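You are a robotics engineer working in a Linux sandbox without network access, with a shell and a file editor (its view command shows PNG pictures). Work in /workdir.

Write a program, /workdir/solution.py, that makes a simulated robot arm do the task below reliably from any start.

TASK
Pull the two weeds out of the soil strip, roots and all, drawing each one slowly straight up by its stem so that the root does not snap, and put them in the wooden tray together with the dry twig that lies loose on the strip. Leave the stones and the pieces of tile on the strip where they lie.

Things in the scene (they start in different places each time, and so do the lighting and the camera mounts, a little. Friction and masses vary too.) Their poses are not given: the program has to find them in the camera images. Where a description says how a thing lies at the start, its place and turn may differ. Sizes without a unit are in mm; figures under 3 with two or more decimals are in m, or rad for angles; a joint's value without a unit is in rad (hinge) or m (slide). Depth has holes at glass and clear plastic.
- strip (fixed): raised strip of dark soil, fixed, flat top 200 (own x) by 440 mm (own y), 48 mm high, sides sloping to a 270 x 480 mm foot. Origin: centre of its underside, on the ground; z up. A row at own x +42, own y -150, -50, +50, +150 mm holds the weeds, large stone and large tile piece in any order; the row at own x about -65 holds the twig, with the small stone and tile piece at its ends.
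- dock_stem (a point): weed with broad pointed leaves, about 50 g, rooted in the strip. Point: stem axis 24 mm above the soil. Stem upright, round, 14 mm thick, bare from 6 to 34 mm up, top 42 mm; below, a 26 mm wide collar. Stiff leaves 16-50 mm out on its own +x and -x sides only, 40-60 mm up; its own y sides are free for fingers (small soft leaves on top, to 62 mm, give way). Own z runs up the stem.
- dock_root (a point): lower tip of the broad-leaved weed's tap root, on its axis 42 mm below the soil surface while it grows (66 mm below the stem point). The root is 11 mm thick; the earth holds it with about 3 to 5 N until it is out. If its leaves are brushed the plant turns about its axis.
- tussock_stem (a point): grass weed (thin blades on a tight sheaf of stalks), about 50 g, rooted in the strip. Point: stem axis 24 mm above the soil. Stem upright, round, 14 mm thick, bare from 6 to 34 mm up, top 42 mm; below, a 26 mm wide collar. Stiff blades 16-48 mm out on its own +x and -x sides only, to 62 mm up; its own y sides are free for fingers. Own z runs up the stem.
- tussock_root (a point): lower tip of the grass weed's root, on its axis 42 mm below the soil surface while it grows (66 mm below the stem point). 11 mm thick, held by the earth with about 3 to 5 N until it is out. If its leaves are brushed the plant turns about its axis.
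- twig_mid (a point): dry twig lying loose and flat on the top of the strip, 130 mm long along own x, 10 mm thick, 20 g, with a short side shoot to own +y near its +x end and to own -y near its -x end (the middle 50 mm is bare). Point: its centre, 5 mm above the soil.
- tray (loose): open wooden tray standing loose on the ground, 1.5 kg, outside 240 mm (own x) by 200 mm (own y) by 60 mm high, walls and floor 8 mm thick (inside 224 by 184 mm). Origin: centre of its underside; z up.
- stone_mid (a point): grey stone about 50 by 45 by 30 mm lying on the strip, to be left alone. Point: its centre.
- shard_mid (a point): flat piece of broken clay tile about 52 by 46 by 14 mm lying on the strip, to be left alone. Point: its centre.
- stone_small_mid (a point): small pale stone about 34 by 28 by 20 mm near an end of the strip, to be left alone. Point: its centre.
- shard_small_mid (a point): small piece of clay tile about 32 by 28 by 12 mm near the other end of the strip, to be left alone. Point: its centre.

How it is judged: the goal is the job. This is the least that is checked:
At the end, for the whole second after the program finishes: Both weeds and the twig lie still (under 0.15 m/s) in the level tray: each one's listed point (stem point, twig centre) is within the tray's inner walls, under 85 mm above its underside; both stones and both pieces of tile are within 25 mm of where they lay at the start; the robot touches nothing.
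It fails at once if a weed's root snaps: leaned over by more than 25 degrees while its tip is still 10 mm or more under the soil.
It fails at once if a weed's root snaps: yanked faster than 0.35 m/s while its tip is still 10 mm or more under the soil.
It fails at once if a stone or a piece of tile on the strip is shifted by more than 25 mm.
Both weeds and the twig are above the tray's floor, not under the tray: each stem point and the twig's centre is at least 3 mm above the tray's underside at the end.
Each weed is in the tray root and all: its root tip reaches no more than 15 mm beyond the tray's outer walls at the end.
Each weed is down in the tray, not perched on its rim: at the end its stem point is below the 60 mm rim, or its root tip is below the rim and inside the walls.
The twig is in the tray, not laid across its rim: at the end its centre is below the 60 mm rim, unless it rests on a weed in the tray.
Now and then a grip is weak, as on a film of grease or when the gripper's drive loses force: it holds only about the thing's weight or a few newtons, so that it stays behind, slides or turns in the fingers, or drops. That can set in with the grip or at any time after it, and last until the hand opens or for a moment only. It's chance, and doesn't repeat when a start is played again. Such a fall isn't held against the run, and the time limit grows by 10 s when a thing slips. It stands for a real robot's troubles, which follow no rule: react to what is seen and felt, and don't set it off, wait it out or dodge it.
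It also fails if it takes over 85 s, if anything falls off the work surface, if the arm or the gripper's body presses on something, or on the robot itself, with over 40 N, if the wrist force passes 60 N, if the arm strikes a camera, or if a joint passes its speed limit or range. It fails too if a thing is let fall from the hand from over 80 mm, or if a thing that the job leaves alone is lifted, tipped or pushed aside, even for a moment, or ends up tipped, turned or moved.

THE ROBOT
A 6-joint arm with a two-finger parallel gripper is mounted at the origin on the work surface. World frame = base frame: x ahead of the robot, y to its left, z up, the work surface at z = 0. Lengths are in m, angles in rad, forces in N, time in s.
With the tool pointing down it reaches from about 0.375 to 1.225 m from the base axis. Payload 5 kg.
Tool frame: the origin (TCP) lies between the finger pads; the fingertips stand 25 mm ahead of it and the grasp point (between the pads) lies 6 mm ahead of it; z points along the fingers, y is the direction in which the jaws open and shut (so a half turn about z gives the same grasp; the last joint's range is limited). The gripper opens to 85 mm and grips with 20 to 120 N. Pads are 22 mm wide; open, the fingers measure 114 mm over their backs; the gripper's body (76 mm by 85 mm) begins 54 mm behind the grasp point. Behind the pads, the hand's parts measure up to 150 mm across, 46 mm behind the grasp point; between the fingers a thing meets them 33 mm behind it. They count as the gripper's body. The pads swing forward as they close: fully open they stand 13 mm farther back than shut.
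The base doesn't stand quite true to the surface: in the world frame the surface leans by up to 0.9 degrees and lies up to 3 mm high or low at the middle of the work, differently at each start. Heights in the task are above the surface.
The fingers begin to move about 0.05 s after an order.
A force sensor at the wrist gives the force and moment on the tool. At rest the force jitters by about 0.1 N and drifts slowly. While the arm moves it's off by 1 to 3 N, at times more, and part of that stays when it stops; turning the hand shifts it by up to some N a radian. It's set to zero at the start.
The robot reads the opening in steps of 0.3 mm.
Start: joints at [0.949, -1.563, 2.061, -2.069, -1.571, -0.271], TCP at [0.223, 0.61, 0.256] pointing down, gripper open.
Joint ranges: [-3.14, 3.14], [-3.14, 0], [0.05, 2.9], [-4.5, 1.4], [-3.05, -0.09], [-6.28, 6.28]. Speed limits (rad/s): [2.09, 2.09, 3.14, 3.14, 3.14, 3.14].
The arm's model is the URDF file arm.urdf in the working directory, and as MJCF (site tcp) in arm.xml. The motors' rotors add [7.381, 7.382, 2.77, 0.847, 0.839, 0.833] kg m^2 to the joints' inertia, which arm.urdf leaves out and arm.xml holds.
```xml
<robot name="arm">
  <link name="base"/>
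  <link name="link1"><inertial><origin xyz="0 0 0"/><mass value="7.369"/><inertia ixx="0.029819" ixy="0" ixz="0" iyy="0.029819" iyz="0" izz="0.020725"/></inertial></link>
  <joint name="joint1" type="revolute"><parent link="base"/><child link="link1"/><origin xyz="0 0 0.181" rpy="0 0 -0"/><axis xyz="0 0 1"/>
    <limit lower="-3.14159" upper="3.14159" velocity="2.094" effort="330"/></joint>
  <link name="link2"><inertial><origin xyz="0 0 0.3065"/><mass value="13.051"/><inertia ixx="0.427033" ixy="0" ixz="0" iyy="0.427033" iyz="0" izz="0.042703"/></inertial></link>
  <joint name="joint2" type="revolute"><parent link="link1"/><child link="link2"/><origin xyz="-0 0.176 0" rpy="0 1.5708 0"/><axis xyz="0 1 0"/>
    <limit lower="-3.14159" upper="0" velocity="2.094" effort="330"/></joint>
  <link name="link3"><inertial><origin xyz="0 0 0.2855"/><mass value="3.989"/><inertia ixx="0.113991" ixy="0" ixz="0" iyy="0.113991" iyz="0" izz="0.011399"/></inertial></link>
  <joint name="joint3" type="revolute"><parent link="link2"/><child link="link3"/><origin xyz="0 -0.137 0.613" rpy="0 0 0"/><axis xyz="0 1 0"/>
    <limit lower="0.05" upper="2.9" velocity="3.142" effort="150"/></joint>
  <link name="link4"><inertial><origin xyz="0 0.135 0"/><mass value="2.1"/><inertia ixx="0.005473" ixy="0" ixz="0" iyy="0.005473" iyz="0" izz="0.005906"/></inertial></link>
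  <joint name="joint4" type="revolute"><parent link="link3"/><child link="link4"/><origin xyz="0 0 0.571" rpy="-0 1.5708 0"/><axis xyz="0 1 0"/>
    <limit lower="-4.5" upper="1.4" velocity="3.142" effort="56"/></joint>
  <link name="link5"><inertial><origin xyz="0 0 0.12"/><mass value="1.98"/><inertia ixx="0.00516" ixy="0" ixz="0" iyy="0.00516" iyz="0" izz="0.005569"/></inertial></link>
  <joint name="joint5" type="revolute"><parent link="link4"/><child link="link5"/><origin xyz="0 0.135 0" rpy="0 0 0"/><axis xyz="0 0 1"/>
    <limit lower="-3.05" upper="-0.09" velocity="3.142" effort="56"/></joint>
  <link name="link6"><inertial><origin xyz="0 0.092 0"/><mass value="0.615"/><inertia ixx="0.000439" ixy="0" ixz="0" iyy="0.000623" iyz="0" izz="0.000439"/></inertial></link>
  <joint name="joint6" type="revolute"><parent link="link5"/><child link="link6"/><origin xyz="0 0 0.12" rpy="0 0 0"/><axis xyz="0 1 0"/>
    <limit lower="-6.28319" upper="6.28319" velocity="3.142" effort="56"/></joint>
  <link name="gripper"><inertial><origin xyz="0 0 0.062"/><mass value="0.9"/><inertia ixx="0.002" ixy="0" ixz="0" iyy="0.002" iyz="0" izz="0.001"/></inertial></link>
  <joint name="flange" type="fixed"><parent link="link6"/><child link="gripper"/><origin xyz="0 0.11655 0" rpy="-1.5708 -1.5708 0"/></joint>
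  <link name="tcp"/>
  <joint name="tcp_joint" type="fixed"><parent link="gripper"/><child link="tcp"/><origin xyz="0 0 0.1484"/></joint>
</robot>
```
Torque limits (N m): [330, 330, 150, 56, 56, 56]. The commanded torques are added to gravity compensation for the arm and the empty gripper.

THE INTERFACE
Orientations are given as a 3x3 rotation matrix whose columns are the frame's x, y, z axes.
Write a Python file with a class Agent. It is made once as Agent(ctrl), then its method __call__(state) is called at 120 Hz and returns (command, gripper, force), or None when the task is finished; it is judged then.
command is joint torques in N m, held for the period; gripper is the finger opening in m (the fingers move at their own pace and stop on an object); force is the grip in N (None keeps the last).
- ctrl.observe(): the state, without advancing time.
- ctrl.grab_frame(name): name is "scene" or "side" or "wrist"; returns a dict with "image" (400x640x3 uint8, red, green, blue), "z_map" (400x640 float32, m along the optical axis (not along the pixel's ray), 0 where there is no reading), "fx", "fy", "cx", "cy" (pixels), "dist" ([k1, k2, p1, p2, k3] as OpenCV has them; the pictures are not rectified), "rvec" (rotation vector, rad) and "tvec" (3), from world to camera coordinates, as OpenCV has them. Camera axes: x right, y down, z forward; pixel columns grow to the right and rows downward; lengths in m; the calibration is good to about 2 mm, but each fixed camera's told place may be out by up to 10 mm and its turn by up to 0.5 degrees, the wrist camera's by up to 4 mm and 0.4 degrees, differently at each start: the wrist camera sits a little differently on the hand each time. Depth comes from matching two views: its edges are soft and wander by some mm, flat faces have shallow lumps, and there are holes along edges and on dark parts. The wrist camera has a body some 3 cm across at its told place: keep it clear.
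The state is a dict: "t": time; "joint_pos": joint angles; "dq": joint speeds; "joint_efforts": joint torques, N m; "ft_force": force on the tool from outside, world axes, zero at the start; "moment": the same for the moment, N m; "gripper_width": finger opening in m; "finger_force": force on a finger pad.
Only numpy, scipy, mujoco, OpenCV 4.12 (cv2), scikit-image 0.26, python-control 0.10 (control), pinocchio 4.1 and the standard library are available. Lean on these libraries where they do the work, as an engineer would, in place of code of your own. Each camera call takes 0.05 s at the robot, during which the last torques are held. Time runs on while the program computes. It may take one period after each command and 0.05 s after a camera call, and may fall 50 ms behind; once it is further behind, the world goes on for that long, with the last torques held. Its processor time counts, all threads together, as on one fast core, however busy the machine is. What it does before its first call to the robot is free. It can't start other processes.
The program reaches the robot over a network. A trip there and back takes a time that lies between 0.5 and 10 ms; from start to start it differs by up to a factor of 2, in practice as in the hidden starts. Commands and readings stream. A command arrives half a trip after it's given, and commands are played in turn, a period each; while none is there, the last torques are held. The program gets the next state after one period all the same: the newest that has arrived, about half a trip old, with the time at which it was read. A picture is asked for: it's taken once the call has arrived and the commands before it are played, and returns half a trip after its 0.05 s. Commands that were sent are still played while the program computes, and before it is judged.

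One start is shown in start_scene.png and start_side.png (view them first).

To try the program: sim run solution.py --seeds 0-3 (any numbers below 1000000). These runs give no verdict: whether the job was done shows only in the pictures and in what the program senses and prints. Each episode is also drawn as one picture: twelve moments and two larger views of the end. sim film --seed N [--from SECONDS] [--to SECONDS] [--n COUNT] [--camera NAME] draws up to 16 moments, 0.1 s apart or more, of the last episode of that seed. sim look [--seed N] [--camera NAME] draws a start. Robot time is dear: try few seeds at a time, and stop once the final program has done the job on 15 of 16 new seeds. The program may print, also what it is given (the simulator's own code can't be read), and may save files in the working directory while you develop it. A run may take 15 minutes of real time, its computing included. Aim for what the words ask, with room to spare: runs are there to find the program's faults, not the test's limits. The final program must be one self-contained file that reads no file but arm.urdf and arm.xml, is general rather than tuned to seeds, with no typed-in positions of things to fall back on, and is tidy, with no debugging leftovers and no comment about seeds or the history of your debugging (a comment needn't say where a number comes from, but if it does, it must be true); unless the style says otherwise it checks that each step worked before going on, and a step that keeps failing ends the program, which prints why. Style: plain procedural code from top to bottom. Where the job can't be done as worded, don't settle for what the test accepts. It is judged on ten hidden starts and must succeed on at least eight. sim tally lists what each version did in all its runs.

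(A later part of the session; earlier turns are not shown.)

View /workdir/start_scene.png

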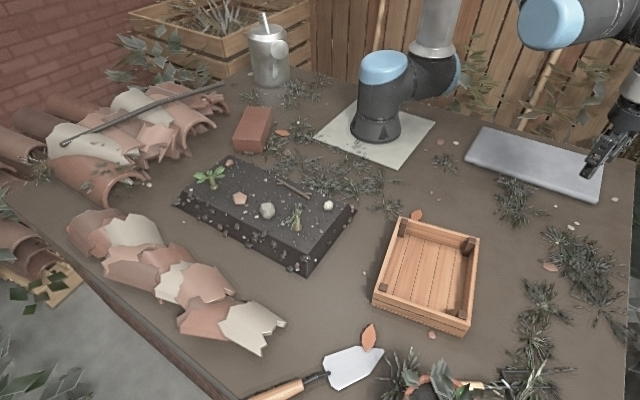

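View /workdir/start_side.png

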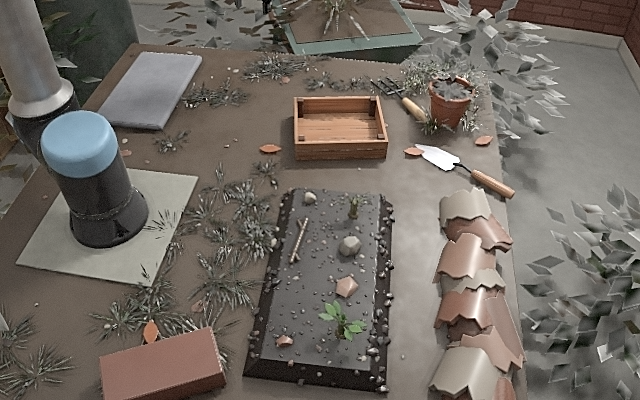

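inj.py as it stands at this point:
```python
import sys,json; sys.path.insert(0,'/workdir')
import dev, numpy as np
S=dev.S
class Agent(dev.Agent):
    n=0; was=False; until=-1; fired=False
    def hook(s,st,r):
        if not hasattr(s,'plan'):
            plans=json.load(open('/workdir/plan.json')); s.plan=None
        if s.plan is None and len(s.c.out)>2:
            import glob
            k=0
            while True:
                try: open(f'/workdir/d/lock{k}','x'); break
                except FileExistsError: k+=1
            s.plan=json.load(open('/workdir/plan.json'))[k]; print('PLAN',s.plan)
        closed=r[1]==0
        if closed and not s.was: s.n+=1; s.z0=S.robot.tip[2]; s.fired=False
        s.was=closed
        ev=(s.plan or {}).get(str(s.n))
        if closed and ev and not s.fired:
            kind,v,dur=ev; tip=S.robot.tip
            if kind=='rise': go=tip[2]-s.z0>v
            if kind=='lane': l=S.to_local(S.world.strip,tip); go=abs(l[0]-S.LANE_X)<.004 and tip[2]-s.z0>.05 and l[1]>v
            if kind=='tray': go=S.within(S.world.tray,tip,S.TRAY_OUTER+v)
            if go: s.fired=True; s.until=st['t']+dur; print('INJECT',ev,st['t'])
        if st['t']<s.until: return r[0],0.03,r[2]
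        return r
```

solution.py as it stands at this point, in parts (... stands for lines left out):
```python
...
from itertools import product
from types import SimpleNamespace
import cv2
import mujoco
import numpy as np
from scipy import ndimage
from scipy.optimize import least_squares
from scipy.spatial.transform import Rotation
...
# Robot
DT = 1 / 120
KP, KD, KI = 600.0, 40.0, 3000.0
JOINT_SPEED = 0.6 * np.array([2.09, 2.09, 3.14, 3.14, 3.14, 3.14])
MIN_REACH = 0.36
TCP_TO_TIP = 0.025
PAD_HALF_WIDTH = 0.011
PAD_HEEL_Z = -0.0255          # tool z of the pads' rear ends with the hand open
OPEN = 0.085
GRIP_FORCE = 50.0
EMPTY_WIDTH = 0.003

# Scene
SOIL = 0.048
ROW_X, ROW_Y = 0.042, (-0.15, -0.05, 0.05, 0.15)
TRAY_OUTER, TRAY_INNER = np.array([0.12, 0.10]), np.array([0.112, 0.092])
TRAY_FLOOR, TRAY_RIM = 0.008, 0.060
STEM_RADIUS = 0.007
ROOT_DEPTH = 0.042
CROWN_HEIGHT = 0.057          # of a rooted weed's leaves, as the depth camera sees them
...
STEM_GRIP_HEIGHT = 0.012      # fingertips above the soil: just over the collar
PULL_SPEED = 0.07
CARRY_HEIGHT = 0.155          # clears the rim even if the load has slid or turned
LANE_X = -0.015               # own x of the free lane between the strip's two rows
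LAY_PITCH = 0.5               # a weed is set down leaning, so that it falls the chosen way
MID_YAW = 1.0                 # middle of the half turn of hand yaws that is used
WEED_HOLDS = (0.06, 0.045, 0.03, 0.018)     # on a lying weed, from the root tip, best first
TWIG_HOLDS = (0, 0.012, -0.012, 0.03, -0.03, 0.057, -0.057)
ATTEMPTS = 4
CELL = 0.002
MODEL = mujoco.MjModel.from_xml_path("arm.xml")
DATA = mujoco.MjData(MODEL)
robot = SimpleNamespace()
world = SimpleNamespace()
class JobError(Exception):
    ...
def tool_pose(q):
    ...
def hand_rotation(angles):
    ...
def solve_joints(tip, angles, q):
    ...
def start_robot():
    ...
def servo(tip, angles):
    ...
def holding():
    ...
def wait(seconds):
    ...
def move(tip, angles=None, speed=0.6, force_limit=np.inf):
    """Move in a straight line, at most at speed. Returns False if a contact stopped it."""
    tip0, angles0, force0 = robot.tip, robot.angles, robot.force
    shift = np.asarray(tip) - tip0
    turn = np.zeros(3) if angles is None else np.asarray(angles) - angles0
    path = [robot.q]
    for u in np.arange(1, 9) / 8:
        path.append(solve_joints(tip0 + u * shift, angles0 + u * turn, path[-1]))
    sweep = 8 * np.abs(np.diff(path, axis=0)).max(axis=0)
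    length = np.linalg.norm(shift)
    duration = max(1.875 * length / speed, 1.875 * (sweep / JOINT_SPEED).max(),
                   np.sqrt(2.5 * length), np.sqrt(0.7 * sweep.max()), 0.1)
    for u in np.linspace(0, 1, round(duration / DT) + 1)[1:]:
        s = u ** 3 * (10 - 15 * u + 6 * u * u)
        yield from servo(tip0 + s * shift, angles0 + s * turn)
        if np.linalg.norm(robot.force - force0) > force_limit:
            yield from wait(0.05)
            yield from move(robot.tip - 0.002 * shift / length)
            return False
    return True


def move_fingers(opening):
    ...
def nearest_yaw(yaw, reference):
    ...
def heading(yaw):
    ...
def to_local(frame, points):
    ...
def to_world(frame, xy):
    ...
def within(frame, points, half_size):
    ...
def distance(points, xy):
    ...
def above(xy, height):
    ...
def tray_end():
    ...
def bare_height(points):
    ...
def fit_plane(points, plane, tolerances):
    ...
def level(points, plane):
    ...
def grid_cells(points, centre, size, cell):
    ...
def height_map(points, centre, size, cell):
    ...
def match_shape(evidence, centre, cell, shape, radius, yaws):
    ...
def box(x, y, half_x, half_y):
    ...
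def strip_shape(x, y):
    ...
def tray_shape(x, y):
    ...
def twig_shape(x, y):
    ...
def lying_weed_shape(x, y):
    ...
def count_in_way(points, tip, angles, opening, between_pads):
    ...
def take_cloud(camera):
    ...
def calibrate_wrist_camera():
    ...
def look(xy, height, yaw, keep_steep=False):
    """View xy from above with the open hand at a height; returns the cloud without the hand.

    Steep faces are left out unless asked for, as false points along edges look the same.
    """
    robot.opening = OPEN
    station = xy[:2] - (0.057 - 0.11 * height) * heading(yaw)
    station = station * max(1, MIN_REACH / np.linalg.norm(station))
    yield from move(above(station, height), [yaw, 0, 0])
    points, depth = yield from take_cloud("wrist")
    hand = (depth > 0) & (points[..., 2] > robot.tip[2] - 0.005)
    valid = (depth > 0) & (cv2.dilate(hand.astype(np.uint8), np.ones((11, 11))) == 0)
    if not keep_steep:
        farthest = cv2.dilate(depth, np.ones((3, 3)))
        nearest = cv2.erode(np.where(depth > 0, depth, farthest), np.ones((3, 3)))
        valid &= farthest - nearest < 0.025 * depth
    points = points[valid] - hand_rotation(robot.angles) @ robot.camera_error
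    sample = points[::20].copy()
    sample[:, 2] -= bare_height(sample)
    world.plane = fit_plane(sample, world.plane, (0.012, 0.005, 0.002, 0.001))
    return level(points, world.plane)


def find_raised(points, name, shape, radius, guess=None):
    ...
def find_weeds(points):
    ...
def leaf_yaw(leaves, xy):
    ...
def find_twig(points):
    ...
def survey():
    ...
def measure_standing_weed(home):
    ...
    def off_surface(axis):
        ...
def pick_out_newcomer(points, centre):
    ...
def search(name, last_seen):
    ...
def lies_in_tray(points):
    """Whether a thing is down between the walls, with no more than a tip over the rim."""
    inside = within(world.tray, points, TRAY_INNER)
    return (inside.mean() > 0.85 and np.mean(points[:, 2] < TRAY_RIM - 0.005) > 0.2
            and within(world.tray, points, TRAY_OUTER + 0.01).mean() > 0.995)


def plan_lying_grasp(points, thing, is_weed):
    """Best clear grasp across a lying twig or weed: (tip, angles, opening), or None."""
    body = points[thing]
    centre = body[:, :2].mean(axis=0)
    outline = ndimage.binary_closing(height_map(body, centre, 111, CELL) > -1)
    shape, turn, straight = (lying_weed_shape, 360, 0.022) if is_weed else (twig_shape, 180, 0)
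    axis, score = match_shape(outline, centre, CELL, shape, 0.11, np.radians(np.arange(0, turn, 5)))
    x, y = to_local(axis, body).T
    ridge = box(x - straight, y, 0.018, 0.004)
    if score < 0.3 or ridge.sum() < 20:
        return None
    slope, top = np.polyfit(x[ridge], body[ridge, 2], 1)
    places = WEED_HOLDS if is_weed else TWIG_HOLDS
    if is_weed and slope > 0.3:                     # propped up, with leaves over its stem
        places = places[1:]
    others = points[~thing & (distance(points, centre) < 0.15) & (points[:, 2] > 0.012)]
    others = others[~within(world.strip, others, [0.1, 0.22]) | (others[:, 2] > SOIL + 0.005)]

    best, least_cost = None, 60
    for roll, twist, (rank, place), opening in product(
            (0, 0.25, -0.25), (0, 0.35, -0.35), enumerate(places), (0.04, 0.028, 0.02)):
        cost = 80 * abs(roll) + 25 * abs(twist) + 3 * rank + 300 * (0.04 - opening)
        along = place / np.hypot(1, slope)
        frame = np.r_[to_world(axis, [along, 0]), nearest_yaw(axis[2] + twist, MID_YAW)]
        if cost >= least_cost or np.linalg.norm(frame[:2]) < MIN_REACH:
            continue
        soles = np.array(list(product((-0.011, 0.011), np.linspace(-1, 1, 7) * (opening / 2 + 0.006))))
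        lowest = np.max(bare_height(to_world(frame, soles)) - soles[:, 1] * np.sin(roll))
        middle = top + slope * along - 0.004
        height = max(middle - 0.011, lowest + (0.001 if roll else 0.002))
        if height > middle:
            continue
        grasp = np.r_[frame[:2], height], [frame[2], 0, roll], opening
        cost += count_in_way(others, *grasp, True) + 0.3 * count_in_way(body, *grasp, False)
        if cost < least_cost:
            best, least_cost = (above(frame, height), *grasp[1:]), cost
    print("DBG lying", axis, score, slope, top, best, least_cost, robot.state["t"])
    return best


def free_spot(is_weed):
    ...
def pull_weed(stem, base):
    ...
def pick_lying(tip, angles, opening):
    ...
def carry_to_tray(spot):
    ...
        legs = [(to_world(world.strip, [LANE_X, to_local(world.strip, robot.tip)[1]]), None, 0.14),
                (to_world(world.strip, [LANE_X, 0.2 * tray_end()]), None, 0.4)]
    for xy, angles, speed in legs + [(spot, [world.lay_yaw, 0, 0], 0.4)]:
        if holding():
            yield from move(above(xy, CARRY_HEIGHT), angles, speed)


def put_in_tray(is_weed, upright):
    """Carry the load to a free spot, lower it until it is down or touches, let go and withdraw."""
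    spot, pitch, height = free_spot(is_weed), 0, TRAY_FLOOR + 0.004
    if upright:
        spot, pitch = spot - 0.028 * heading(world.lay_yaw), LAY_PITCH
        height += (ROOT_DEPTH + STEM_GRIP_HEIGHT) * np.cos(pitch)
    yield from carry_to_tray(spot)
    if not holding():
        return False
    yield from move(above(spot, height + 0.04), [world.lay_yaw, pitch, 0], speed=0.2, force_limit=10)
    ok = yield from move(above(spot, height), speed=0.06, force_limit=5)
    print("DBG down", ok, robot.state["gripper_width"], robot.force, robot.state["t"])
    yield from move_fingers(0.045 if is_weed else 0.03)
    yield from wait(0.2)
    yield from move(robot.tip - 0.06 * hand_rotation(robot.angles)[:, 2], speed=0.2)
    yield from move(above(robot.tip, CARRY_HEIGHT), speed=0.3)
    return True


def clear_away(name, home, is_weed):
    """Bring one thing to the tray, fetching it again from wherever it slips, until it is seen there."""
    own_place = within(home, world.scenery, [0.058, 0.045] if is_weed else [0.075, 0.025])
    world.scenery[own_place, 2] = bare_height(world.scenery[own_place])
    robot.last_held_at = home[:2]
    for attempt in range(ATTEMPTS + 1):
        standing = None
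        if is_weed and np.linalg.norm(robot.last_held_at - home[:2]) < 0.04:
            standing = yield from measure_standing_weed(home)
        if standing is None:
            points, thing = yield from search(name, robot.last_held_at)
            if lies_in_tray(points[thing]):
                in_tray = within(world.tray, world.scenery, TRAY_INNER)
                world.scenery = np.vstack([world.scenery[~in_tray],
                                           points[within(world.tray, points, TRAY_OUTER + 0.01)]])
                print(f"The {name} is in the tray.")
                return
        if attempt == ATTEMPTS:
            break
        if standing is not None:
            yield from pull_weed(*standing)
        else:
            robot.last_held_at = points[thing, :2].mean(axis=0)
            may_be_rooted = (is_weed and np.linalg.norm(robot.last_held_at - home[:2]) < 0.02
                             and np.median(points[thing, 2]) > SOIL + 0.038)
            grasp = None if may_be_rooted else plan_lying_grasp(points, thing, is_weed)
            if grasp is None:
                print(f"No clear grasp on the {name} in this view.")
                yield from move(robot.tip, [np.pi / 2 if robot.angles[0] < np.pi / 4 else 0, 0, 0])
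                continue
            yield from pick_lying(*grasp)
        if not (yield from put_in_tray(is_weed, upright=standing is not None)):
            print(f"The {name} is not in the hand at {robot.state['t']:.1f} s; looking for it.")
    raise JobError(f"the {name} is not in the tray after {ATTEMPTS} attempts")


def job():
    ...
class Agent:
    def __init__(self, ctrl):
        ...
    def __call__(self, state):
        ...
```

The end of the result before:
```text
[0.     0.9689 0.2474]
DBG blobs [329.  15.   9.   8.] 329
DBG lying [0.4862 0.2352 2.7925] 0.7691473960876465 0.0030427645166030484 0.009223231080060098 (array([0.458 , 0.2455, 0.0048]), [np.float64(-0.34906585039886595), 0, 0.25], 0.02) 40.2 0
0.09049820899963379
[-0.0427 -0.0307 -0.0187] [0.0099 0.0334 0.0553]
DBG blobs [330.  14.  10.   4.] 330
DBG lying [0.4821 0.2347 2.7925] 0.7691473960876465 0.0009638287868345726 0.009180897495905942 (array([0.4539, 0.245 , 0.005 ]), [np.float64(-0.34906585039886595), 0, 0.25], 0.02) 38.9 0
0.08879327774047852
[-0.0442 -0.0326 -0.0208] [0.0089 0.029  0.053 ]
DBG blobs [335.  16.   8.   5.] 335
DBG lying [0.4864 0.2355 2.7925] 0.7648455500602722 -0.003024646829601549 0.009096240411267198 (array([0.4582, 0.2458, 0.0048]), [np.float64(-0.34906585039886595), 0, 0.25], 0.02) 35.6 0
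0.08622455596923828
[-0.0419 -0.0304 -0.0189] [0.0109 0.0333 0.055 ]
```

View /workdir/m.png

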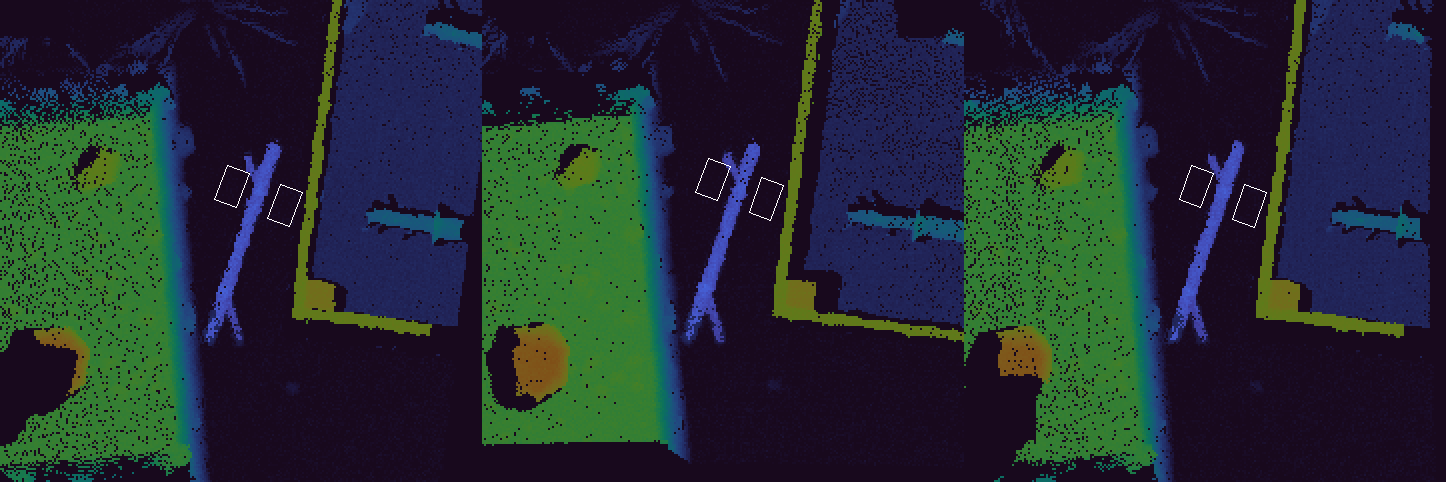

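```bash
cd /workdir; echo '[{"2":["lane",0.0,0.3],"4":["lane",0.15,0.3]}]' > plan.json; rm -f d/lock* d/r_*; sim run inj.py --seeds 8
```

```text
seed 8: ran (66.87 s, 0.88 s of it while the program computed)
  peaks (forces smoothed over 0.04 s; joint_speed as a share of its limit): {'wrist_N': 6.03, 'joint_speed': 0.6}
  printed:
    PLAN {'2': ['lane', 0.0, 0.3], '4': ['lane', 0.15, 0.3]}
    DBG twig [ 0.467  -0.069   1.5359] 0.8793493509292603
    DBG stem 638 260 0.00040832321212200956 [ 0.0415 -0.0486] [ 0.044  -0.0029] 5.7333
    DBG grip 0.012328 [-0.1628  1.2598  0.6836] 7.9083
    The first weed is not in the hand at 10.4 s; looking for it.
    DBG stem 625 264 0.0002109069013688583 [ 0.0412 -0.0484] [0.0226 0.0163] 11.875
    DBG grip 0.012328 [-0.1977  1.5333  0.1318] 14.0583
    INJECT ['lane', 0.0, 0.3] 17.725
    The first weed is not in the hand at 18.5 s; looking for it.
    DBG blobs [290.   8.   4.   2.] 290
    DBG blobs [313.   3.   2.   2.] 313
    DBG lying [0.5112 0.0552 1.9199] 0.7803423404693604 0.03478074101215128 0.06454641503625198 (array([0.4907, 0.1116, 0.0516]), [np.float64(1.9198621771937625), 0, 0], 0.04) 0.0 19.525
    DBG grip 0.011792 [0.1673 0.4223 2.3344] 23.8083
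    DBG down False 0.011792 [-0.0316  0.0744  0.458 ] 28.75
    DBG blobs [286.   8.   4.   3.] 286
    The first weed is in the tray.
    DBG stem 717 268 0.0 [ 0.0414 -0.1486] [ 0.0535 -0.0027] 33.4667
    DBG grip 0.012328 [0.0507 0.9422 0.3964] 35.65
    INJECT ['lane', 0.15, 0.3] 40.1167
    The second weed is not in the hand at 41.9 s; looking for it.
    DBG blobs [240.   8.   6.   5.] 240
    DBG blobs [241.  15.  12.  11.] 241
    DBG lying [0.4086 0.1888 1.4835] 0.7226402759552002 -0.16041733389561594 0.033982870683923215 (array([0.4138, 0.2478, 0.0097]), [np.float64(1.4835298641951802), 0, 0], 0.04) 0.0 43.4917
    DBG grip 0.011792 [-0.5484 -0.7882  3.622 ] 46.6083
    DBG down False 0.011792 [ 0.5282 -0.0095  0.9248] 50.6583
    DBG blobs [358.   4.   3.   3.] 358
    The second weed is in the tray.
    DBG blobs [384.   8.   1.   1.] 384
    DBG lying [ 0.4661 -0.0681  1.5708] 0.7922554612159729 -0.003914015443875953 0.05686240972719889 (array([ 0.4661, -0.0681,  0.0505]), [np.float64(1.5707963267948966), 0, 0], 0.04) 2.0 54.6583
    DBG grip 0.007504 [ 0.6202 -0.1329  2.1981] 57.3083
    DBG down True 0.007504 [0.4047 0.1265 0.1068] 63.3417
    DBG blobs [364.   3.   3.   2.] 364
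    The twig is in the tray.
    /workdir/d/r_7772.pkl 20
seed 8 drawn, picture: /workdir/pics/film_16_8.png
1 run
```

```bash
cd /workdir; echo '[{"3":["lane",0.15,0.3]}]' > plan.json; rm -f d/lock* d/r_*; sim run inj.py --seeds 8
```

```text
seed 8: ran (61.48 s, 0.85 s of it while the program computed)
  peaks (forces smoothed over 0.04 s; joint_speed as a share of its limit): {'wrist_N': 14.76, 'joint_speed': 0.6}
  printed:
    PLAN {'3': ['lane', 0.15, 0.3]}
    DBG twig [ 0.467  -0.069   1.5359] 0.8657978773117065
    DBG stem 595 243 0.00044953381710696044 [ 0.0425 -0.0479] [0.028  0.0054] 5.775
    DBG grip 0.012328 [-0.071   1.2831  0.5588] 7.95
    DBG down True 0.012328 [0.3637 0.4603 0.0106] 15.3333
    DBG blobs [349.   1.   1.   1.] 349
    The first weed is in the tray.
    DBG stem 676 265 0.0 [ 0.0438 -0.1479] [ 0.0103 -0.0052] 20.0
    DBG grip 0.012328 [-0.3001  1.0843  0.5848] 22.1833
    DBG down True 0.012328 [ 0.2482  0.3396 -0.1098] 30.3417
    DBG blobs [354.   2.   1.   1.] 354
    The second weed is in the tray.
    DBG blobs [391.   4.   1.] 391
    DBG lying [ 0.4661 -0.0668  1.5708] 0.7971038222312927 -0.0017334295597833194 0.05681288688649258 (array([ 0.4661, -0.0668,  0.0506]), [np.float64(1.5707963267948966), 0, 0], 0.04) 0.0 34.325
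    DBG grip 0.007504 [0.0605 0.0916 2.2697] 36.9583
    INJECT ['lane', 0.15, 0.3] 39.35
    The twig is not in the hand at 40.8 s; looking for it.
    DBG blobs [348.  13.   4.   2.] 348
    DBG blobs [339.  15.  12.   2.] 339
    DBG lying [0.4851 0.2365 2.7925] 0.8242959976196289 -0.012710436299752026 0.009159544754756596 (array([0.4738, 0.2406, 0.0048]), [np.float64(2.442526803190927), 0, -0.25], 0.02) 55.65 42.2417
    DBG grip 0.009112 [-0.1218  8.8116  3.1659] 46.1083
    The twig is not in the hand at 47.6 s; looking for it.
    DBG blobs [351.  14.  10.   2.] 351
    DBG lying [0.4728 0.2396 2.9671] 0.8406388163566589 0.005529729520335924 0.009175855351860706 (array([0.4432, 0.2448, 0.005 ]), [np.float64(-0.17453292519943275), 0, 0.25], 0.02) 39.3 48.1083
    DBG grip 0.0067 [1.2447 1.6721 8.92  ] 53.475
    DBG down False -0.0 [ 0.48   -0.3031  1.7391] 57.975
    DBG blobs [296.   5.   5.   3.] 296
    The twig is in the tray.
    /workdir/d/r_7772.pkl 17
seed 8 drawn, picture: /workdir/pics/film_17_8.png
1 run
```

```bash
cd /workdir; python3 - <<'E'
s=open('solution.py').read()
s=''.join(l for l in s.splitlines(True) if 'DBG' not in l)
def rep(a,b):
    global s
    assert s.count(a)==1,a
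    s=s.replace(a,b)
rep("    ok = yield from move","    yield from move")
rep('''def put_in_tray(is_weed, upright):
    """Carry the load to a free spot, lower it until it is down or touches, let go and withdraw."""
    spot, pitch, height = free_spot(is_weed), 0, TRAY_FLOOR + 0.004
    if upright:
        spot, pitch = spot - 0.028 * heading(world.lay_yaw), LAY_PITCH
        height += (ROOT_DEPTH + STEM_GRIP_HEIGHT) * np.cos(pitch)
''','''def put_in_tray(is_weed, upright, overhang):
    """Carry the load to a free spot, lower it until it is down or touches, let go and withdraw.

    Its middle will lie overhang ahead of the fingertips. Returns False if it is lost on the way.
    """
    spot = free_spot(is_weed) - overhang * heading(world.lay_yaw)
    pitch, height = 0, TRAY_FLOOR + 0.004
    if upright:
        pitch = LAY_PITCH
        height += (ROOT_DEPTH + STEM_GRIP_HEIGHT) * np.cos(pitch)
''')
rep('''            yield from pull_weed(*standing)
''','''            yield from pull_weed(*standing)
            overhang = (ROOT_DEPTH + STEM_GRIP_HEIGHT) * np.sin(LAY_PITCH)
''')
rep('''            yield from pick_lying(*grasp)
        if not (yield from put_in_tray(is_weed, upright=standing is not None)):''','''            tip, angles, opening = grasp
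            yield from pick_lying(tip, angles, opening)
            extent = (points[thing, :2] - tip[:2]) @ heading(angles[0])
            overhang = (extent.min() + extent.max()) / 2
        if not (yield from put_in_tray(is_weed, standing is not None, overhang)):''')
rep('''                in_tray = within(world.tray, world.scenery, TRAY_INNER)
                world.scenery = np.vstack([world.scenery[~in_tray],
                                           points[within(world.tray, points, TRAY_OUTER + 0.01)]])
''','''                remember_tray(points)
''')
rep('''def plan_lying_grasp''','''def remember_tray(points):
    """Make the tray's contents, as seen in points, part of the scenery."""
    world.scenery = np.vstack([world.scenery[~within(world.tray, world.scenery, TRAY_INNER)],
                               points[within(world.tray, points, TRAY_OUTER + 0.01)]])


def plan_lying_grasp''')
rep('''print(f"The {name} is in the tray.")''','''print(f"The {name} is seen in the tray at {robot.state['t']:.1f} s.")''')
rep("PAD_HEEL_Z = -0.0255          # tool z of the pads' rear ends with the hand open","PAD_HEEL_Z = -0.0255          # tool z of the pads' rear ends, with the hand open")
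open('solution.py','w').write(s)
E
awk 'length>105{print FILENAME": "FNR}' solution.py; cat solution.py
```

```text
solution.py: 333
solution.py: 474
solution.py: 566
"""Pull two weeds out of a soil strip and put them, with a loose twig, into a tray.

The job is one procedure, job(), at the end of this file. It and every step that takes
robot time are generators which yield one command per control period.

Hand poses are the point between the shut fingertips and (yaw, pitch, roll) from pointing down.
Point clouds hold world x, y and the height above the work surface.
A frame is (x, y, yaw) in the world. Units are m, rad, N and s.
"""
from itertools import product
from types import SimpleNamespace

import cv2
import mujoco
import numpy as np
from scipy import ndimage
from scipy.optimize import least_squares
from scipy.spatial.transform import Rotation

cv2.setNumThreads(1)

# Robot
DT = 1 / 120
KP, KD, KI = 600.0, 40.0, 3000.0
JOINT_SPEED = 0.6 * np.array([2.09, 2.09, 3.14, 3.14, 3.14, 3.14])
MIN_REACH = 0.36
TCP_TO_TIP = 0.025
PAD_HALF_WIDTH = 0.011
PAD_HEEL_Z = -0.0255          # tool z of the pads' rear ends, with the hand open
OPEN = 0.085
GRIP_FORCE = 50.0
EMPTY_WIDTH = 0.003

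# Scene
SOIL = 0.048
ROW_X, ROW_Y = 0.042, (-0.15, -0.05, 0.05, 0.15)
TRAY_OUTER, TRAY_INNER = np.array([0.12, 0.10]), np.array([0.112, 0.092])
TRAY_FLOOR, TRAY_RIM = 0.008, 0.060
STEM_RADIUS = 0.007
ROOT_DEPTH = 0.042
CROWN_HEIGHT = 0.057          # of a rooted weed's leaves, as the depth camera sees them

# Plan
STEM_GRIP_HEIGHT = 0.012      # fingertips above the soil: just over the collar
PULL_SPEED = 0.07
CARRY_HEIGHT = 0.155          # clears the rim even if the load has slid or turned
LANE_X = -0.015               # own x of the free lane between the strip's two rows
LAY_PITCH = 0.5               # a weed is set down leaning, so that it falls the chosen way
MID_YAW = 1.0                 # middle of the half turn of hand yaws that is used
WEED_HOLDS = (0.06, 0.045, 0.03, 0.018)     # on a lying weed, from the root tip, best first
TWIG_HOLDS = (0, 0.012, -0.012, 0.03, -0.03, 0.057, -0.057)
ATTEMPTS = 4
CELL = 0.002

MODEL = mujoco.MjModel.from_xml_path("arm.xml")
DATA = mujoco.MjData(MODEL)
robot = SimpleNamespace()
world = SimpleNamespace()


class JobError(Exception):
    """A step failed for good."""


# ---------------------------------------------------------------- motion

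def tool_pose(q):
    DATA.qpos[:] = q
    mujoco.mj_kinematics(MODEL, DATA)
    return DATA.site_xpos[0].copy(), DATA.site_xmat[0].reshape(3, 3).copy()


def hand_rotation(angles):
    return Rotation.from_euler("ZYX", np.add(angles, [0, 0, np.pi])).as_matrix()


def solve_joints(tip, angles, q):
    """Joint angles for a hand pose, by Newton steps from the nearby angles q."""
    rotation = hand_rotation(angles)
    tcp = tip - TCP_TO_TIP * rotation[:, 2]
    jacobian = np.zeros((6, 6))
    for _ in range(2):
        p, r = tool_pose(q)
        mujoco.mj_comPos(MODEL, DATA)
        mujoco.mj_jacSite(MODEL, DATA, jacobian[:3], jacobian[3:], 0)
        q = q + np.linalg.solve(jacobian, np.r_[tcp - p, cv2.Rodrigues(rotation @ r.T)[0].ravel()])
    return q


def start_robot():
    tcp, rotation = tool_pose(robot.state["joint_pos"])
    robot.tip = tcp + TCP_TO_TIP * rotation[:, 2]
    robot.angles = np.array([np.arctan2(rotation[1, 0], rotation[0, 0]), 0, 0])
    robot.q = solve_joints(robot.tip, robot.angles, robot.state["joint_pos"])
    robot.dq, robot.integral = np.zeros(6), np.zeros(6)
    robot.force, robot.opening = np.zeros(3), OPEN
    robot.camera_error, robot.rays = np.zeros(3), {}
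    robot.last_held_at = robot.tip[:2]


def servo(tip, angles):
    """One period of computed-torque control towards a hand pose."""
    state = robot.state
    q = solve_joints(tip, angles, robot.q)
    dq = (q - robot.q) / DT
    ddq = np.clip((dq - robot.dq) / DT, -15, 15)
    error = robot.q - state["joint_pos"]
    DATA.qpos[:], DATA.qvel[:] = state["joint_pos"], 0
    mujoco.mj_forward(MODEL, DATA)
    gravity = DATA.qfrc_bias.copy()
    DATA.qvel[:] = robot.dq
    mujoco.mj_forward(MODEL, DATA)
    inertia = np.zeros((6, 6))
    mujoco.mj_fullM(MODEL, DATA, inertia)
    robot.integral = np.clip(robot.integral + inertia @ error * KI * DT, -12, 12)
    torque = inertia @ (ddq + KP * error + KD * (robot.dq - state["dq"]))
    torque += DATA.qfrc_bias - gravity + robot.integral
    robot.q, robot.dq, robot.tip, robot.angles = q, dq, tip, angles
    robot.force = robot.force + 0.3 * (state["ft_force"] - robot.force)
    if holding():
        robot.last_held_at = tip[:2]
    yield torque, robot.opening, GRIP_FORCE


def holding():
    return robot.opening == 0 and robot.state["gripper_width"] > EMPTY_WIDTH


def wait(seconds):
    for _ in range(round(seconds / DT)):
        yield from servo(robot.tip, robot.angles)


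def move(tip, angles=None, speed=0.6, force_limit=np.inf):
    """Move in a straight line, at most at speed. Returns False if a contact stopped it."""
    tip0, angles0, force0 = robot.tip, robot.angles, robot.force
    shift = np.asarray(tip) - tip0
    turn = np.zeros(3) if angles is None else np.asarray(angles) - angles0
    path = [robot.q]
    for u in np.arange(1, 9) / 8:
        path.append(solve_joints(tip0 + u * shift, angles0 + u * turn, path[-1]))
    sweep = 8 * np.abs(np.diff(path, axis=0)).max(axis=0)
    length = np.linalg.norm(shift)
    duration = max(1.875 * length / speed, 1.875 * (sweep / JOINT_SPEED).max(),
                   np.sqrt(2.5 * length), np.sqrt(0.7 * sweep.max()), 0.1)
    for u in np.linspace(0, 1, round(duration / DT) + 1)[1:]:
        s = u ** 3 * (10 - 15 * u + 6 * u * u)
        yield from servo(tip0 + s * shift, angles0 + s * turn)
        if np.linalg.norm(robot.force - force0) > force_limit:
            yield from wait(0.05)
            yield from move(robot.tip - 0.002 * shift / length)
            return False
    return True


def move_fingers(opening):
    """Order an opening and wait until the fingers have stopped."""
    robot.opening = opening
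    yield from wait(0.15)
    for _ in range(20):
        before = robot.state["gripper_width"]
        yield from wait(0.08)
        if abs(robot.state["gripper_width"] - before) < 0.0004:
            break


def nearest_yaw(yaw, reference):
    """Of the two yaws that give the same grasp, the one nearer to reference."""
    return reference + (yaw - reference + np.pi / 2) % np.pi - np.pi / 2


# ---------------------------------------------------------------- geometry

def heading(yaw):
    return np.array([np.cos(yaw), np.sin(yaw)])


def to_local(frame, points):
    c, s = heading(frame[2])
    return (points[..., :2] - frame[:2]) @ np.array([[c, -s], [s, c]])


def to_world(frame, xy):
    c, s = heading(frame[2])
    return np.asarray(xy) @ np.array([[c, s], [-s, c]]) + frame[:2]


def within(frame, points, half_size):
    return (np.abs(to_local(frame, points)) < half_size).all(axis=-1)


def distance(points, xy):
    return np.hypot(points[:, 0] - xy[0], points[:, 1] - xy[1])


def above(xy, height):
    """The world point at a height above the work surface."""
    return np.r_[xy[:2], height + world.plane @ np.r_[xy[:2], 1]]


def tray_end():
    """Sign of the strip's own y at the end nearer to the tray."""
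    return np.sign(to_local(world.strip, world.tray)[1])


def bare_height(points):
    """Height of the bare ground, strip and tray under each point."""
    x, y = np.abs(to_local(world.strip, points)).T
    height = SOIL * np.clip(np.minimum((0.135 - x) / 0.035, (0.24 - y) / 0.02), 0, 1)
    height[within(world.tray, points, TRAY_OUTER)] = TRAY_RIM
    height[within(world.tray, points, TRAY_INNER)] = TRAY_FLOOR
    return height


def fit_plane(points, plane, tolerances):
    """Refit z = plane . (x, y, 1) to the points that lie ever closer to it."""
    design = np.c_[points[:, :2], np.ones(len(points))]
    for tolerance in tolerances:
        near = np.abs(points[:, 2] - design @ plane) < tolerance
        if near.sum() < 100:
            raise JobError("the work surface is not visible")
        plane = np.linalg.lstsq(design[near], points[near, 2], rcond=None)[0]
    return plane


def level(points, plane):
    return np.c_[points[:, :2], points[:, 2] - points[:, :2] @ plane[:2] - plane[2]]


def grid_cells(points, centre, size, cell):
    """Indices of points in a square grid about centre, and which points fall on the grid."""
    index = np.round((points[:, :2] - centre[:2]) / cell).astype(int) + size // 2
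    inside = ((index >= 0) & (index < size)).all(axis=1)
    return tuple(index[inside].T), inside


def height_map(points, centre, size, cell):
    """Greatest height in each cell of a grid; -1 where nothing was seen."""
    cells, inside = grid_cells(points, centre, size, cell)
    heights = np.full((size, size), -1.0)
    np.maximum.at(heights, cells, points[inside, 2])
    return heights


def match_shape(evidence, centre, cell, shape, radius, yaws):
    """Frame and score of the best fit of shape to a square map of evidence about centre.

    shape(x, y) returns (mask, weight) pairs; the score sums the weighted mean evidence.
    """
    n = round(radius / cell)
    offsets = np.moveaxis(np.mgrid[-n:n + 1, -n:n + 1], 0, -1) * cell
    padded = np.pad(evidence.astype(np.float32), n)
    best_frame, best_score = None, -np.inf
    for yaw in yaws:
        x, y = np.moveaxis(to_local(np.array([0, 0, yaw]), offsets), -1, 0)
        template = sum(mask * weight / mask.sum() for mask, weight in shape(x, y))
        scores = cv2.matchTemplate(padded, template.astype(np.float32), cv2.TM_CCORR)
        _, score, _, (j, i) = cv2.minMaxLoc(scores)
        if score > best_score:
            xy = centre[:2] + (np.array([i, j]) - len(evidence) // 2) * cell
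            best_frame, best_score = np.r_[xy, yaw], score
    return best_frame, best_score


def box(x, y, half_x, half_y):
    return (np.abs(x) < half_x) & (np.abs(y) < half_y)


def strip_shape(x, y):
    return [(box(x, y, 0.105, 0.223), 0.5),
            (box(x, y, 0.145, 0.26) & ~box(x, y, 0.115, 0.23), -0.5)]


def tray_shape(x, y):
    return [(box(x, y, 0.121, 0.101) & ~box(x, y, 0.111, 0.091), 0.5),
            (box(x, y, 0.105, 0.085), -0.25),
            (box(x, y, 0.14, 0.12) & ~box(x, y, 0.124, 0.104), -0.25)]


def twig_shape(x, y):
    return [(box(x, y, 0.065, 0.005), 1.0),
            (box(x, y, 0.08, 0.016) & ~box(x, y, 0.068, 0.007), -1.0)]


def lying_weed_shape(x, y):
    """A weed on its side, with its root tip at the origin and its leaves towards +x."""
    return [(box(x - 0.044, y, 0.044, 0.005), 0.8), (box(x - 0.08, y, 0.02, 0.04), 0.2),
            (box(x - 0.02, y, 0.035, 0.024) & ~box(x - 0.03, y, 0.033, 0.011), -1.0)]


def count_in_way(points, tip, angles, opening, between_pads):
    """How many points the hand would meet as it advances along its fingers to a pose."""
    x, y, z = ((points - tip) @ hand_rotation(angles)).T
    y = np.abs(y) - opening / 2
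    fingers = (np.abs(x) < 0.013) & (y < 0.016) & (between_pads | (y > -0.002))
    links = (np.abs(x) < 0.016) & (y < 0.024)
    knuckles = (np.abs(x) < 0.022) & (y < 0.035)
    housing = box(x, y + opening / 2, 0.042, 0.068)
    return np.sum(-z > np.select([fingers, links, knuckles, housing], [0, 0.042, 0.05, 0.07], np.inf))


# ---------------------------------------------------------------- seeing

def take_cloud(camera):
    """Let the arm settle and take a picture; returns a world point per pixel, and the depth."""
    yield from wait(0.12)
    yield robot.integral, robot.opening, GRIP_FORCE       # safe to hold while computing
    frame = robot.ctrl.grab_frame(camera)
    depth = frame["z_map"]
    if camera not in robot.rays:
        matrix = np.array([[frame["fx"], 0, frame["cx"]], [0, frame["fy"], frame["cy"]], [0, 0, 1]])
        pixels = np.dstack(np.meshgrid(np.arange(depth.shape[1]), np.arange(depth.shape[0])))
        rays = cv2.undistortPoints(pixels.reshape(-1, 1, 2).astype(np.float32), matrix, frame["dist"])
        robot.rays[camera] = np.dstack([rays.reshape(*depth.shape, 2), np.ones(depth.shape)])
    rotation = cv2.Rodrigues(frame["rvec"])[0]
    return (robot.rays[camera] * depth[..., None] - frame["tvec"]) @ rotation, depth


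def calibrate_wrist_camera():
    """Find the camera's position error, in tool axes, from where it sees the open pads."""
    points, depth = yield from take_cloud("wrist")
    tcp, rotation = tool_pose(robot.state["joint_pos"])
    x, y, z = ((points[depth > 0] - tcp) @ rotation).T
    errors = []
    for side in (-1, 1):
        finger = (np.abs(x) < 0.02) & (np.abs(side * y - 0.046) < 0.012)
        pad = finger & (z > -0.015) & (z < 0.003)
        if pad.sum() < 100:
            raise JobError("the wrist camera does not see the fingers")
        edge = np.percentile(x[pad], 90)
        middle = (x < edge - 0.005) & (x > edge - 0.014)
        face = np.median(y[pad & middle])
        heel = finger & (x < edge - 0.002) & box(side * (y - face) - 0.003, z - PAD_HEEL_Z, 0.0015, 0.007)
        heel_z = np.median(z[heel]) if heel.sum() > 5 else PAD_HEEL_Z
        errors.append([edge - PAD_HALF_WIDTH, face, heel_z - PAD_HEEL_Z])
    robot.camera_error = np.mean(errors, axis=0)


def look(xy, height, yaw, keep_steep=False):
    """View xy from above with the open hand at a height; returns the cloud without the hand.

    Steep faces are left out unless asked for, as false points along edges look the same.
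    """
    robot.opening = OPEN
    station = xy[:2] - (0.057 - 0.11 * height) * heading(yaw)
    station = station * max(1, MIN_REACH / np.linalg.norm(station))
    yield from move(above(station, height), [yaw, 0, 0])
    points, depth = yield from take_cloud("wrist")
    hand = (depth > 0) & (points[..., 2] > robot.tip[2] - 0.005)
    valid = (depth > 0) & (cv2.dilate(hand.astype(np.uint8), np.ones((11, 11))) == 0)
    if not keep_steep:
        farthest = cv2.dilate(depth, np.ones((3, 3)))
        nearest = cv2.erode(np.where(depth > 0, depth, farthest), np.ones((3, 3)))
        valid &= farthest - nearest < 0.025 * depth
    points = points[valid] - hand_rotation(robot.angles) @ robot.camera_error
    sample = points[::20].copy()
    sample[:, 2] -= bare_height(sample)
    world.plane = fit_plane(sample, world.plane, (0.012, 0.005, 0.002, 0.001))
    return level(points, world.plane)


def find_raised(points, name, shape, radius, guess=None):
    """Frame of the strip or the tray: anywhere within reach, or finely near a guess."""
    if guess is None:
        centre, size, cell, yaws = np.array([0.6, 0.0]), 241, 0.007, np.radians(np.arange(-90, 90, 5))
    else:
        centre, size, cell = guess, 2 * round(radius / 0.003) + 11, 0.003
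        yaws = guess[2] + np.radians(np.arange(-5, 6))
    heights = height_map(points, centre, size, cell)
    evidence = 1.0 * ((heights > 0.036) & (heights < 0.072)) - ((heights > -0.015) & (heights < 0.028))
    frame, score = match_shape(evidence, centre, cell, shape, radius, yaws)
    if score < 0.45:
        raise JobError(f"the {name} was not found")
< truncated lines 377-383 >
...])]
    if len(leaves) and np.median(to_local(world.strip, leaves)[:, 0]) < 0:
        world.strip[2] += np.pi
    places = [to_world(world.strip, [ROW_X, y]) for y in ROW_Y]
    places.sort(key=lambda xy: -np.sum(distance(leaves, xy) < 0.045))
    if np.sum(distance(leaves, places[1]) < 0.045) < 100:
        raise JobError("two weeds were not found on the strip")
    places = sorted(places[:2], key=lambda xy: np.linalg.norm(xy - world.tray[:2]))
    return [np.r_[xy, leaf_yaw(leaves, xy)] for xy in places]


def leaf_yaw(leaves, xy):
    """Direction in which the leaves spread from a stem at xy."""
    offsets = leaves[distance(leaves, xy) < 0.046, :2] - xy[:2]
    offsets = np.unique(np.round(offsets / CELL), axis=0)
    axis = np.linalg.eigh(offsets.T @ offsets)[1][:, 1]
    return nearest_yaw(np.arctan2(axis[1], axis[0]), 0)


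def find_twig(points):
    """Frame of the twig where it lies on the strip."""
    points = points[within(world.strip, points, [0.1, 0.22])]
    heights = height_map(points, world.strip, 241, CELL) - SOIL
    frame, score = match_shape((heights > 0.005) & (heights < 0.016), world.strip, CELL,
                               twig_shape, 0.085, np.radians(np.arange(0, 180, 4)))
    if score < 0.35:
        raise JobError("the twig was not found on the strip")
    return frame


def survey():
    """Find the strip and the tray, and remember the scenery. Returns the weeds' and twig's frames."""
    views = []
    for camera in ("scene", "side"):
        points, depth = yield from take_cloud(camera)
        points = points[depth > 0][::2]
        world.plane = fit_plane(points[::10], np.zeros(3), (0.03, 0.012, 0.006, 0.004))
        views.append(level(points, world.plane))
    world.strip = find_raised(np.vstack(views), "strip", strip_shape, 0.30)
    world.tray = find_raised(np.vstack(views), "tray", tray_shape, 0.19)

    tray_view = yield from look(world.tray, 0.24, world.tray[2])
    world.tray = find_raised(tray_view, "tray", tray_shape, 0.19, world.tray)
    world.lay_yaw = nearest_yaw(world.tray[2] + np.pi / 2, MID_YAW)
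    views = []
    for x in (-0.06, 0.06):
        views.append((yield from look(to_world(world.strip, [x, 0]), 0.28, world.strip[2])))
    strip_view = np.vstack(views)
    world.strip = find_raised(strip_view, "strip", strip_shape, 0.30, world.strip)
    world.scenery = np.vstack([tray_view, strip_view])
    return find_weeds(strip_view), find_twig(strip_view)


def measure_standing_weed(home):
    """View a weed from both free sides. Returns its frame and its collar's height, or None."""
    views = []
    sides = [to_world(home, [0, side]) for side in (-0.085, 0.085)]
    for xy in sorted(sides, key=lambda xy: np.linalg.norm(xy - robot.tip[:2])):
        views.append((yield from look(xy, 0.175, home[2], keep_steep=True)))
    points = np.vstack(views)
    plant = points[(distance(points, home) < 0.046) & (points[:, 2] > SOIL + 0.008)]
    if len(plant) < 300:
        return None
    base = max(SOIL, np.percentile(plant[:, 2], 99) - CROWN_HEIGHT)
    stem = plant[(np.abs(plant[:, 2] - base - 0.02) < 0.01) & (distance(plant, home) < 0.028)]
    leaves = plant[plant[:, 2] > base + 0.038]
    if min(len(stem), len(leaves)) < 80:
        return None

    def off_surface(axis):
        """Distance from a stem with this x, y at grip height and this drift per 20 mm up."""
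        centres = axis[:2] + np.outer((stem[:, 2] - base - 0.024) / 0.02, axis[2:])
        return np.linalg.norm(stem[:, :2] - centres, axis=1) - STEM_RADIUS

    fits = [least_squares(off_surface, np.r_[xy, 0, 0], loss="arctan", f_scale=0.003, x_scale=0.001)
            for xy in (home[:2], np.median(stem[:, :2], axis=0))]
    fit = min(fits, key=lambda fit: fit.cost)
    if np.sum(np.abs(fit.fun) < 0.001) < 100 or np.linalg.norm(fit.x[2:]) > 0.012:
        return None
    return np.r_[fit.x[:2], leaf_yaw(leaves, fit.x)], base


def pick_out_newcomer(points, centre):
    """Mask of the points of the bulkiest thing near centre that is not part of the scenery."""
    size = 241
    seen = height_map(world.scenery, centre, size, CELL)
    known = ndimage.maximum_filter(seen, 5)
    nearby = ndimage.maximum_filter(seen, 25)
    known = np.where(known > -1, known, nearby)     # fill the shadows of the earlier views
    known[~ndimage.minimum_filter(nearby > -1, 31)] = np.inf    # nothing is new beyond them
    cells, inside = grid_cells(points, centre, size, CELL)
    floor = np.full(len(points), np.inf)
    floor[inside] = known[cells]
    new = points[:, 2] > np.maximum(floor, bare_height(points)) + 0.004
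    walls = within(world.tray, points, TRAY_OUTER + 0.005) & ~within(world.tray, points, TRAY_INNER - 0.006)
    new &= ~walls | (points[:, 2] > TRAY_RIM + 0.005)
    for home in world.rooted:                       # their leaves may have turned
        new &= (distance(points, home) > 0.058) | (points[:, 2] < SOIL + 0.033)
    rise = np.c_[points[new, :2], np.minimum(points[new, 2] - floor[new], 0.025)]
    rise = height_map(rise, centre, size, CELL).clip(0)
    labels, count = ndimage.label(ndimage.maximum_filter(rise > 0, 5))
    if count:
        best = 1 + np.argmax(ndimage.sum_labels(rise, labels, range(1, count + 1)))
        if np.sum((rise > 0) & (labels == best)) * CELL ** 2 > 4e-4:
            new[inside] &= labels[cells] == best
            return new
    return None


def search(name, last_seen):
    """Look for a loose thing, first where it last was. Returns the view and the thing's mask."""
    if within(world.tray, last_seen, TRAY_OUTER):
        last_seen = world.tray[:2]
    stations = [world.tray[:2]] + [to_world(world.strip, [x, y * tray_end()])
                                   for x, y in product((-0.08, 0.08), (-0.12, 0.1, 0.32))]
    for xy in [last_seen] + sorted(stations, key=lambda xy: np.linalg.norm(xy - last_seen)):
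        points = yield from look(xy, 0.19, robot.angles[0])
        thing = pick_out_newcomer(points, xy)
        if thing is not None and not lies_in_tray(points[thing]):
            middle = points[thing, :2].mean(axis=0)
            if np.linalg.norm(middle - xy) > 0.04:
                points = yield from look(middle, 0.19, robot.angles[0])
                thing = pick_out_newcomer(points, middle)
        if thing is not None:
            return points, thing
    raise JobError(f"the {name} cannot be found")


def lies_in_tray(points):
    """Whether a thing is down between the walls, with no more than a tip over the rim."""
    inside = within(world.tray, points, TRAY_INNER)
    return (inside.mean() > 0.85 and np.mean(points[:, 2] < TRAY_RIM - 0.005) > 0.2
            and within(world.tray, points, TRAY_OUTER + 0.01).mean() > 0.995)


def remember_tray(points):
    """Make the tray's contents, as seen in points, part of the scenery."""
    world.scenery = np.vstack([world.scenery[~within(world.tray, world.scenery, TRAY_INNER)],
                               points[within(world.tray, points, TRAY_OUTER + 0.01)]])


def plan_lying_grasp(points, thing, is_weed):
    """Best clear grasp across a lying twig or weed: (tip, angles, opening), or None."""
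    body = points[thing]
    centre = body[:, :2].mean(axis=0)
    outline = ndimage.binary_closing(height_map(body, centre, 111, CELL) > -1)
    shape, turn, straight = (lying_weed_shape, 360, 0.022) if is_weed else (twig_shape, 180, 0)
    axis, score = match_shape(outline, centre, CELL, shape, 0.11, np.radians(np.arange(0, turn, 5)))
    x, y = to_local(axis, body).T
    ridge = box(x - straight, y, 0.018, 0.004)
    if score < 0.3 or ridge.sum() < 20:
        return None
    slope, top = np.polyfit(x[ridge], body[ridge, 2], 1)
    places = WEED_HOLDS if is_weed else TWIG_HOLDS
    if is_weed and slope > 0.3:                     # propped up, with leaves over its stem
        places = places[1:]
    others = points[~thing & (distance(points, centre) < 0.15) & (points[:, 2] > 0.012)]
    others = others[~within(world.strip, others, [0.1, 0.22]) | (others[:, 2] > SOIL + 0.005)]

    best, least_cost = None, 60
    for roll, twist, (rank, place), opening in product(
            (0, 0.25, -0.25), (0, 0.35, -0.35), enumerate(places), (0.04, 0.028, 0.02)):
        cost = 80 * abs(roll) + 25 * abs(twist) + 3 * rank + 300 * (0.04 - opening)
        along = place / np.hypot(1, slope)
        frame = np.r_[to_world(axis, [along, 0]), nearest_yaw(axis[2] + twist, MID_YAW)]
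        if cost >= least_cost or np.linalg.norm(frame[:2]) < MIN_REACH:
            continue
        soles = np.array(list(product((-0.011, 0.011), np.linspace(-1, 1, 7) * (opening / 2 + 0.006))))
        lowest = np.max(bare_height(to_world(frame, soles)) - soles[:, 1] * np.sin(roll))
        middle = top + slope * along - 0.004
        height = max(middle - 0.011, lowest + (0.001 if roll else 0.002))
        if height > middle:
            continue
        grasp = np.r_[frame[:2], height], [frame[2], 0, roll], opening
        cost += count_in_way(others, *grasp, True) + 0.3 * count_in_way(body, *grasp, False)
        if cost < least_cost:
            best, least_cost = (above(frame, height), *grasp[1:]), cost
    return best


def free_spot(is_weed):
    """Where in the tray there is most room for a thing that lies across it."""
    contents = world.scenery[within(world.tray, world.scenery, TRAY_INNER - [0.022, 0.005])]
    x = to_local(world.tray, contents)[:, 0]
    bulk = (contents[:, 2] - TRAY_FLOOR - 0.004).clip(0)
    offsets, half_width = ((0.052, -0.052), 0.04) if is_weed else (np.linspace(-0.06, 0.06, 13), 0.025)
    offset = min(offsets, key=lambda offset: bulk[np.abs(x - offset) < half_width].sum() + 20 * abs(offset))
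    return to_world(world.tray, [offset, 0])


# ---------------------------------------------------------------- handling

def pull_weed(stem, base):
    """Grip a standing weed's stem and draw it slowly straight up."""
    robot.opening = 0.036
    yield from move(above(stem, base + 0.08), [stem[2], 0, 0])
    yield from move_fingers(robot.opening)
    if (yield from move(above(stem, base + STEM_GRIP_HEIGHT), speed=0.12, force_limit=8)):
        yield from move_fingers(0)
    yield from move(above(stem, max(CARRY_HEIGHT, base + 0.08)), speed=PULL_SPEED)


def pick_lying(tip, angles, opening):
    """Advance along the fingers onto a lying thing, grip it and lift it."""
    back = -hand_rotation(angles)[:, 2]
    clear = tip + back * (above(tip, CARRY_HEIGHT)[2] - tip[2]) / back[2]
    robot.opening = opening
    yield from move(clear, angles)
    yield from move_fingers(opening)
    if (yield from move(tip + 0.03 * back, speed=0.2, force_limit=10)):
        yield from move(tip, speed=0.07, force_limit=6)
    if np.linalg.norm(robot.tip - tip) < 0.005:
        yield from move_fingers(0)
    yield from move(clear, speed=0.2)


def carry_to_tray(spot):
    """Take the load along the strip's free lane and on to the tray; stop if it is lost."""
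    legs = []
    if within(world.strip, robot.tip, [0.135, 0.2]):
        legs = [(to_world(world.strip, [LANE_X, to_local(world.strip, robot.tip)[1]]), None, 0.14),
                (to_world(world.strip, [LANE_X, 0.2 * tray_end()]), None, 0.4)]
    for xy, angles, speed in legs + [(spot, [world.lay_yaw, 0, 0], 0.4)]:
        if holding():
            yield from move(above(xy, CARRY_HEIGHT), angles, speed)


def put_in_tray(is_weed, upright, overhang):
    """Carry the load to a free spot, lower it until it is down or touches, let go and withdraw.

    Its middle will lie overhang ahead of the fingertips. Returns False if it is lost on the way.
    """
    spot = free_spot(is_weed) - overhang * heading(world.lay_yaw)
    pitch, height = 0, TRAY_FLOOR + 0.004
    if upright:
        pitch = LAY_PITCH
        height += (ROOT_DEPTH + STEM_GRIP_HEIGHT) * np.cos(pitch)
    yield from carry_to_tray(spot)
    if not holding():
        return False
    yield from move(above(spot, height + 0.04), [world.lay_yaw, pitch, 0], speed=0.2, force_limit=10)
    yield from move(above(spot, height), speed=0.06, force_limit=5)
    yield from move_fingers(0.045 if is_weed else 0.03)
    yield from wait(0.2)
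    yield from move(robot.tip - 0.06 * hand_rotation(robot.angles)[:, 2], speed=0.2)
    yield from move(above(robot.tip, CARRY_HEIGHT), speed=0.3)
    return True


def clear_away(name, home, is_weed):
    """Bring one thing to the tray, fetching it again from wherever it slips, until it is seen there."""
    own_place = within(home, world.scenery, [0.058, 0.045] if is_weed else [0.075, 0.025])
    world.scenery[own_place, 2] = bare_height(world.scenery[own_place])
    robot.last_held_at = home[:2]
    for attempt in range(ATTEMPTS + 1):
        standing = None
        if is_weed and np.linalg.norm(robot.last_held_at - home[:2]) < 0.04:
            standing = yield from measure_standing_weed(home)
        if standing is None:
            points, thing = yield from search(name, robot.last_held_at)
            if lies_in_tray(points[thing]):
                remember_tray(points)
                print(f"The {name} is seen in the tray at {robot.state['t']:.1f} s.")
                return
        if attempt == ATTEMPTS:
            break
        if standing is not None:
            yield from pull_weed(*standing)
            overhang = (ROOT_DEPTH + STEM_GRIP_HEIGHT) * np.sin(LAY_PITCH)
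        else:
            robot.last_held_at = points[thing, :2].mean(axis=0)
            may_be_rooted = (is_weed and np.linalg.norm(robot.last_held_at - home[:2]) < 0.02
                             and np.median(points[thing, 2]) > SOIL + 0.038)
            grasp = None if may_be_rooted else plan_lying_grasp(points, thing, is_weed)
            if grasp is None:
                print(f"No clear grasp on the {name} in this view.")
                yield from move(robot.tip, [np.pi / 2 if robot.angles[0] < np.pi / 4 else 0, 0, 0])
                continue
            tip, angles, opening = grasp
            yield from pick_lying(tip, angles, opening)
            extent = (points[thing, :2] - tip[:2]) @ heading(angles[0])
            overhang = (extent.min() + extent.max()) / 2
        if not (yield from put_in_tray(is_weed, standing is not None, overhang)):
            print(f"The {name} is not in the hand at {robot.state['t']:.1f} s; looking for it.")
    raise JobError(f"the {name} is not in the tray after {ATTEMPTS} attempts")


def job():
    start_robot()
    yield from calibrate_wrist_camera()
    world.rooted, twig = yield from survey()
    for name in ("first weed", "second weed"):
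        yield from clear_away(name, world.rooted.pop(0), is_weed=True)
    yield from clear_away("twig", twig, is_weed=False)


class Agent:
    def __init__(self, ctrl):
        robot.ctrl = ctrl
        self.commands = job()

    def __call__(self, state):
        robot.state = state
        try:
            return next(self.commands, None)
        except JobError as error:
            print(f"Stopped: {error}")
            return None
```

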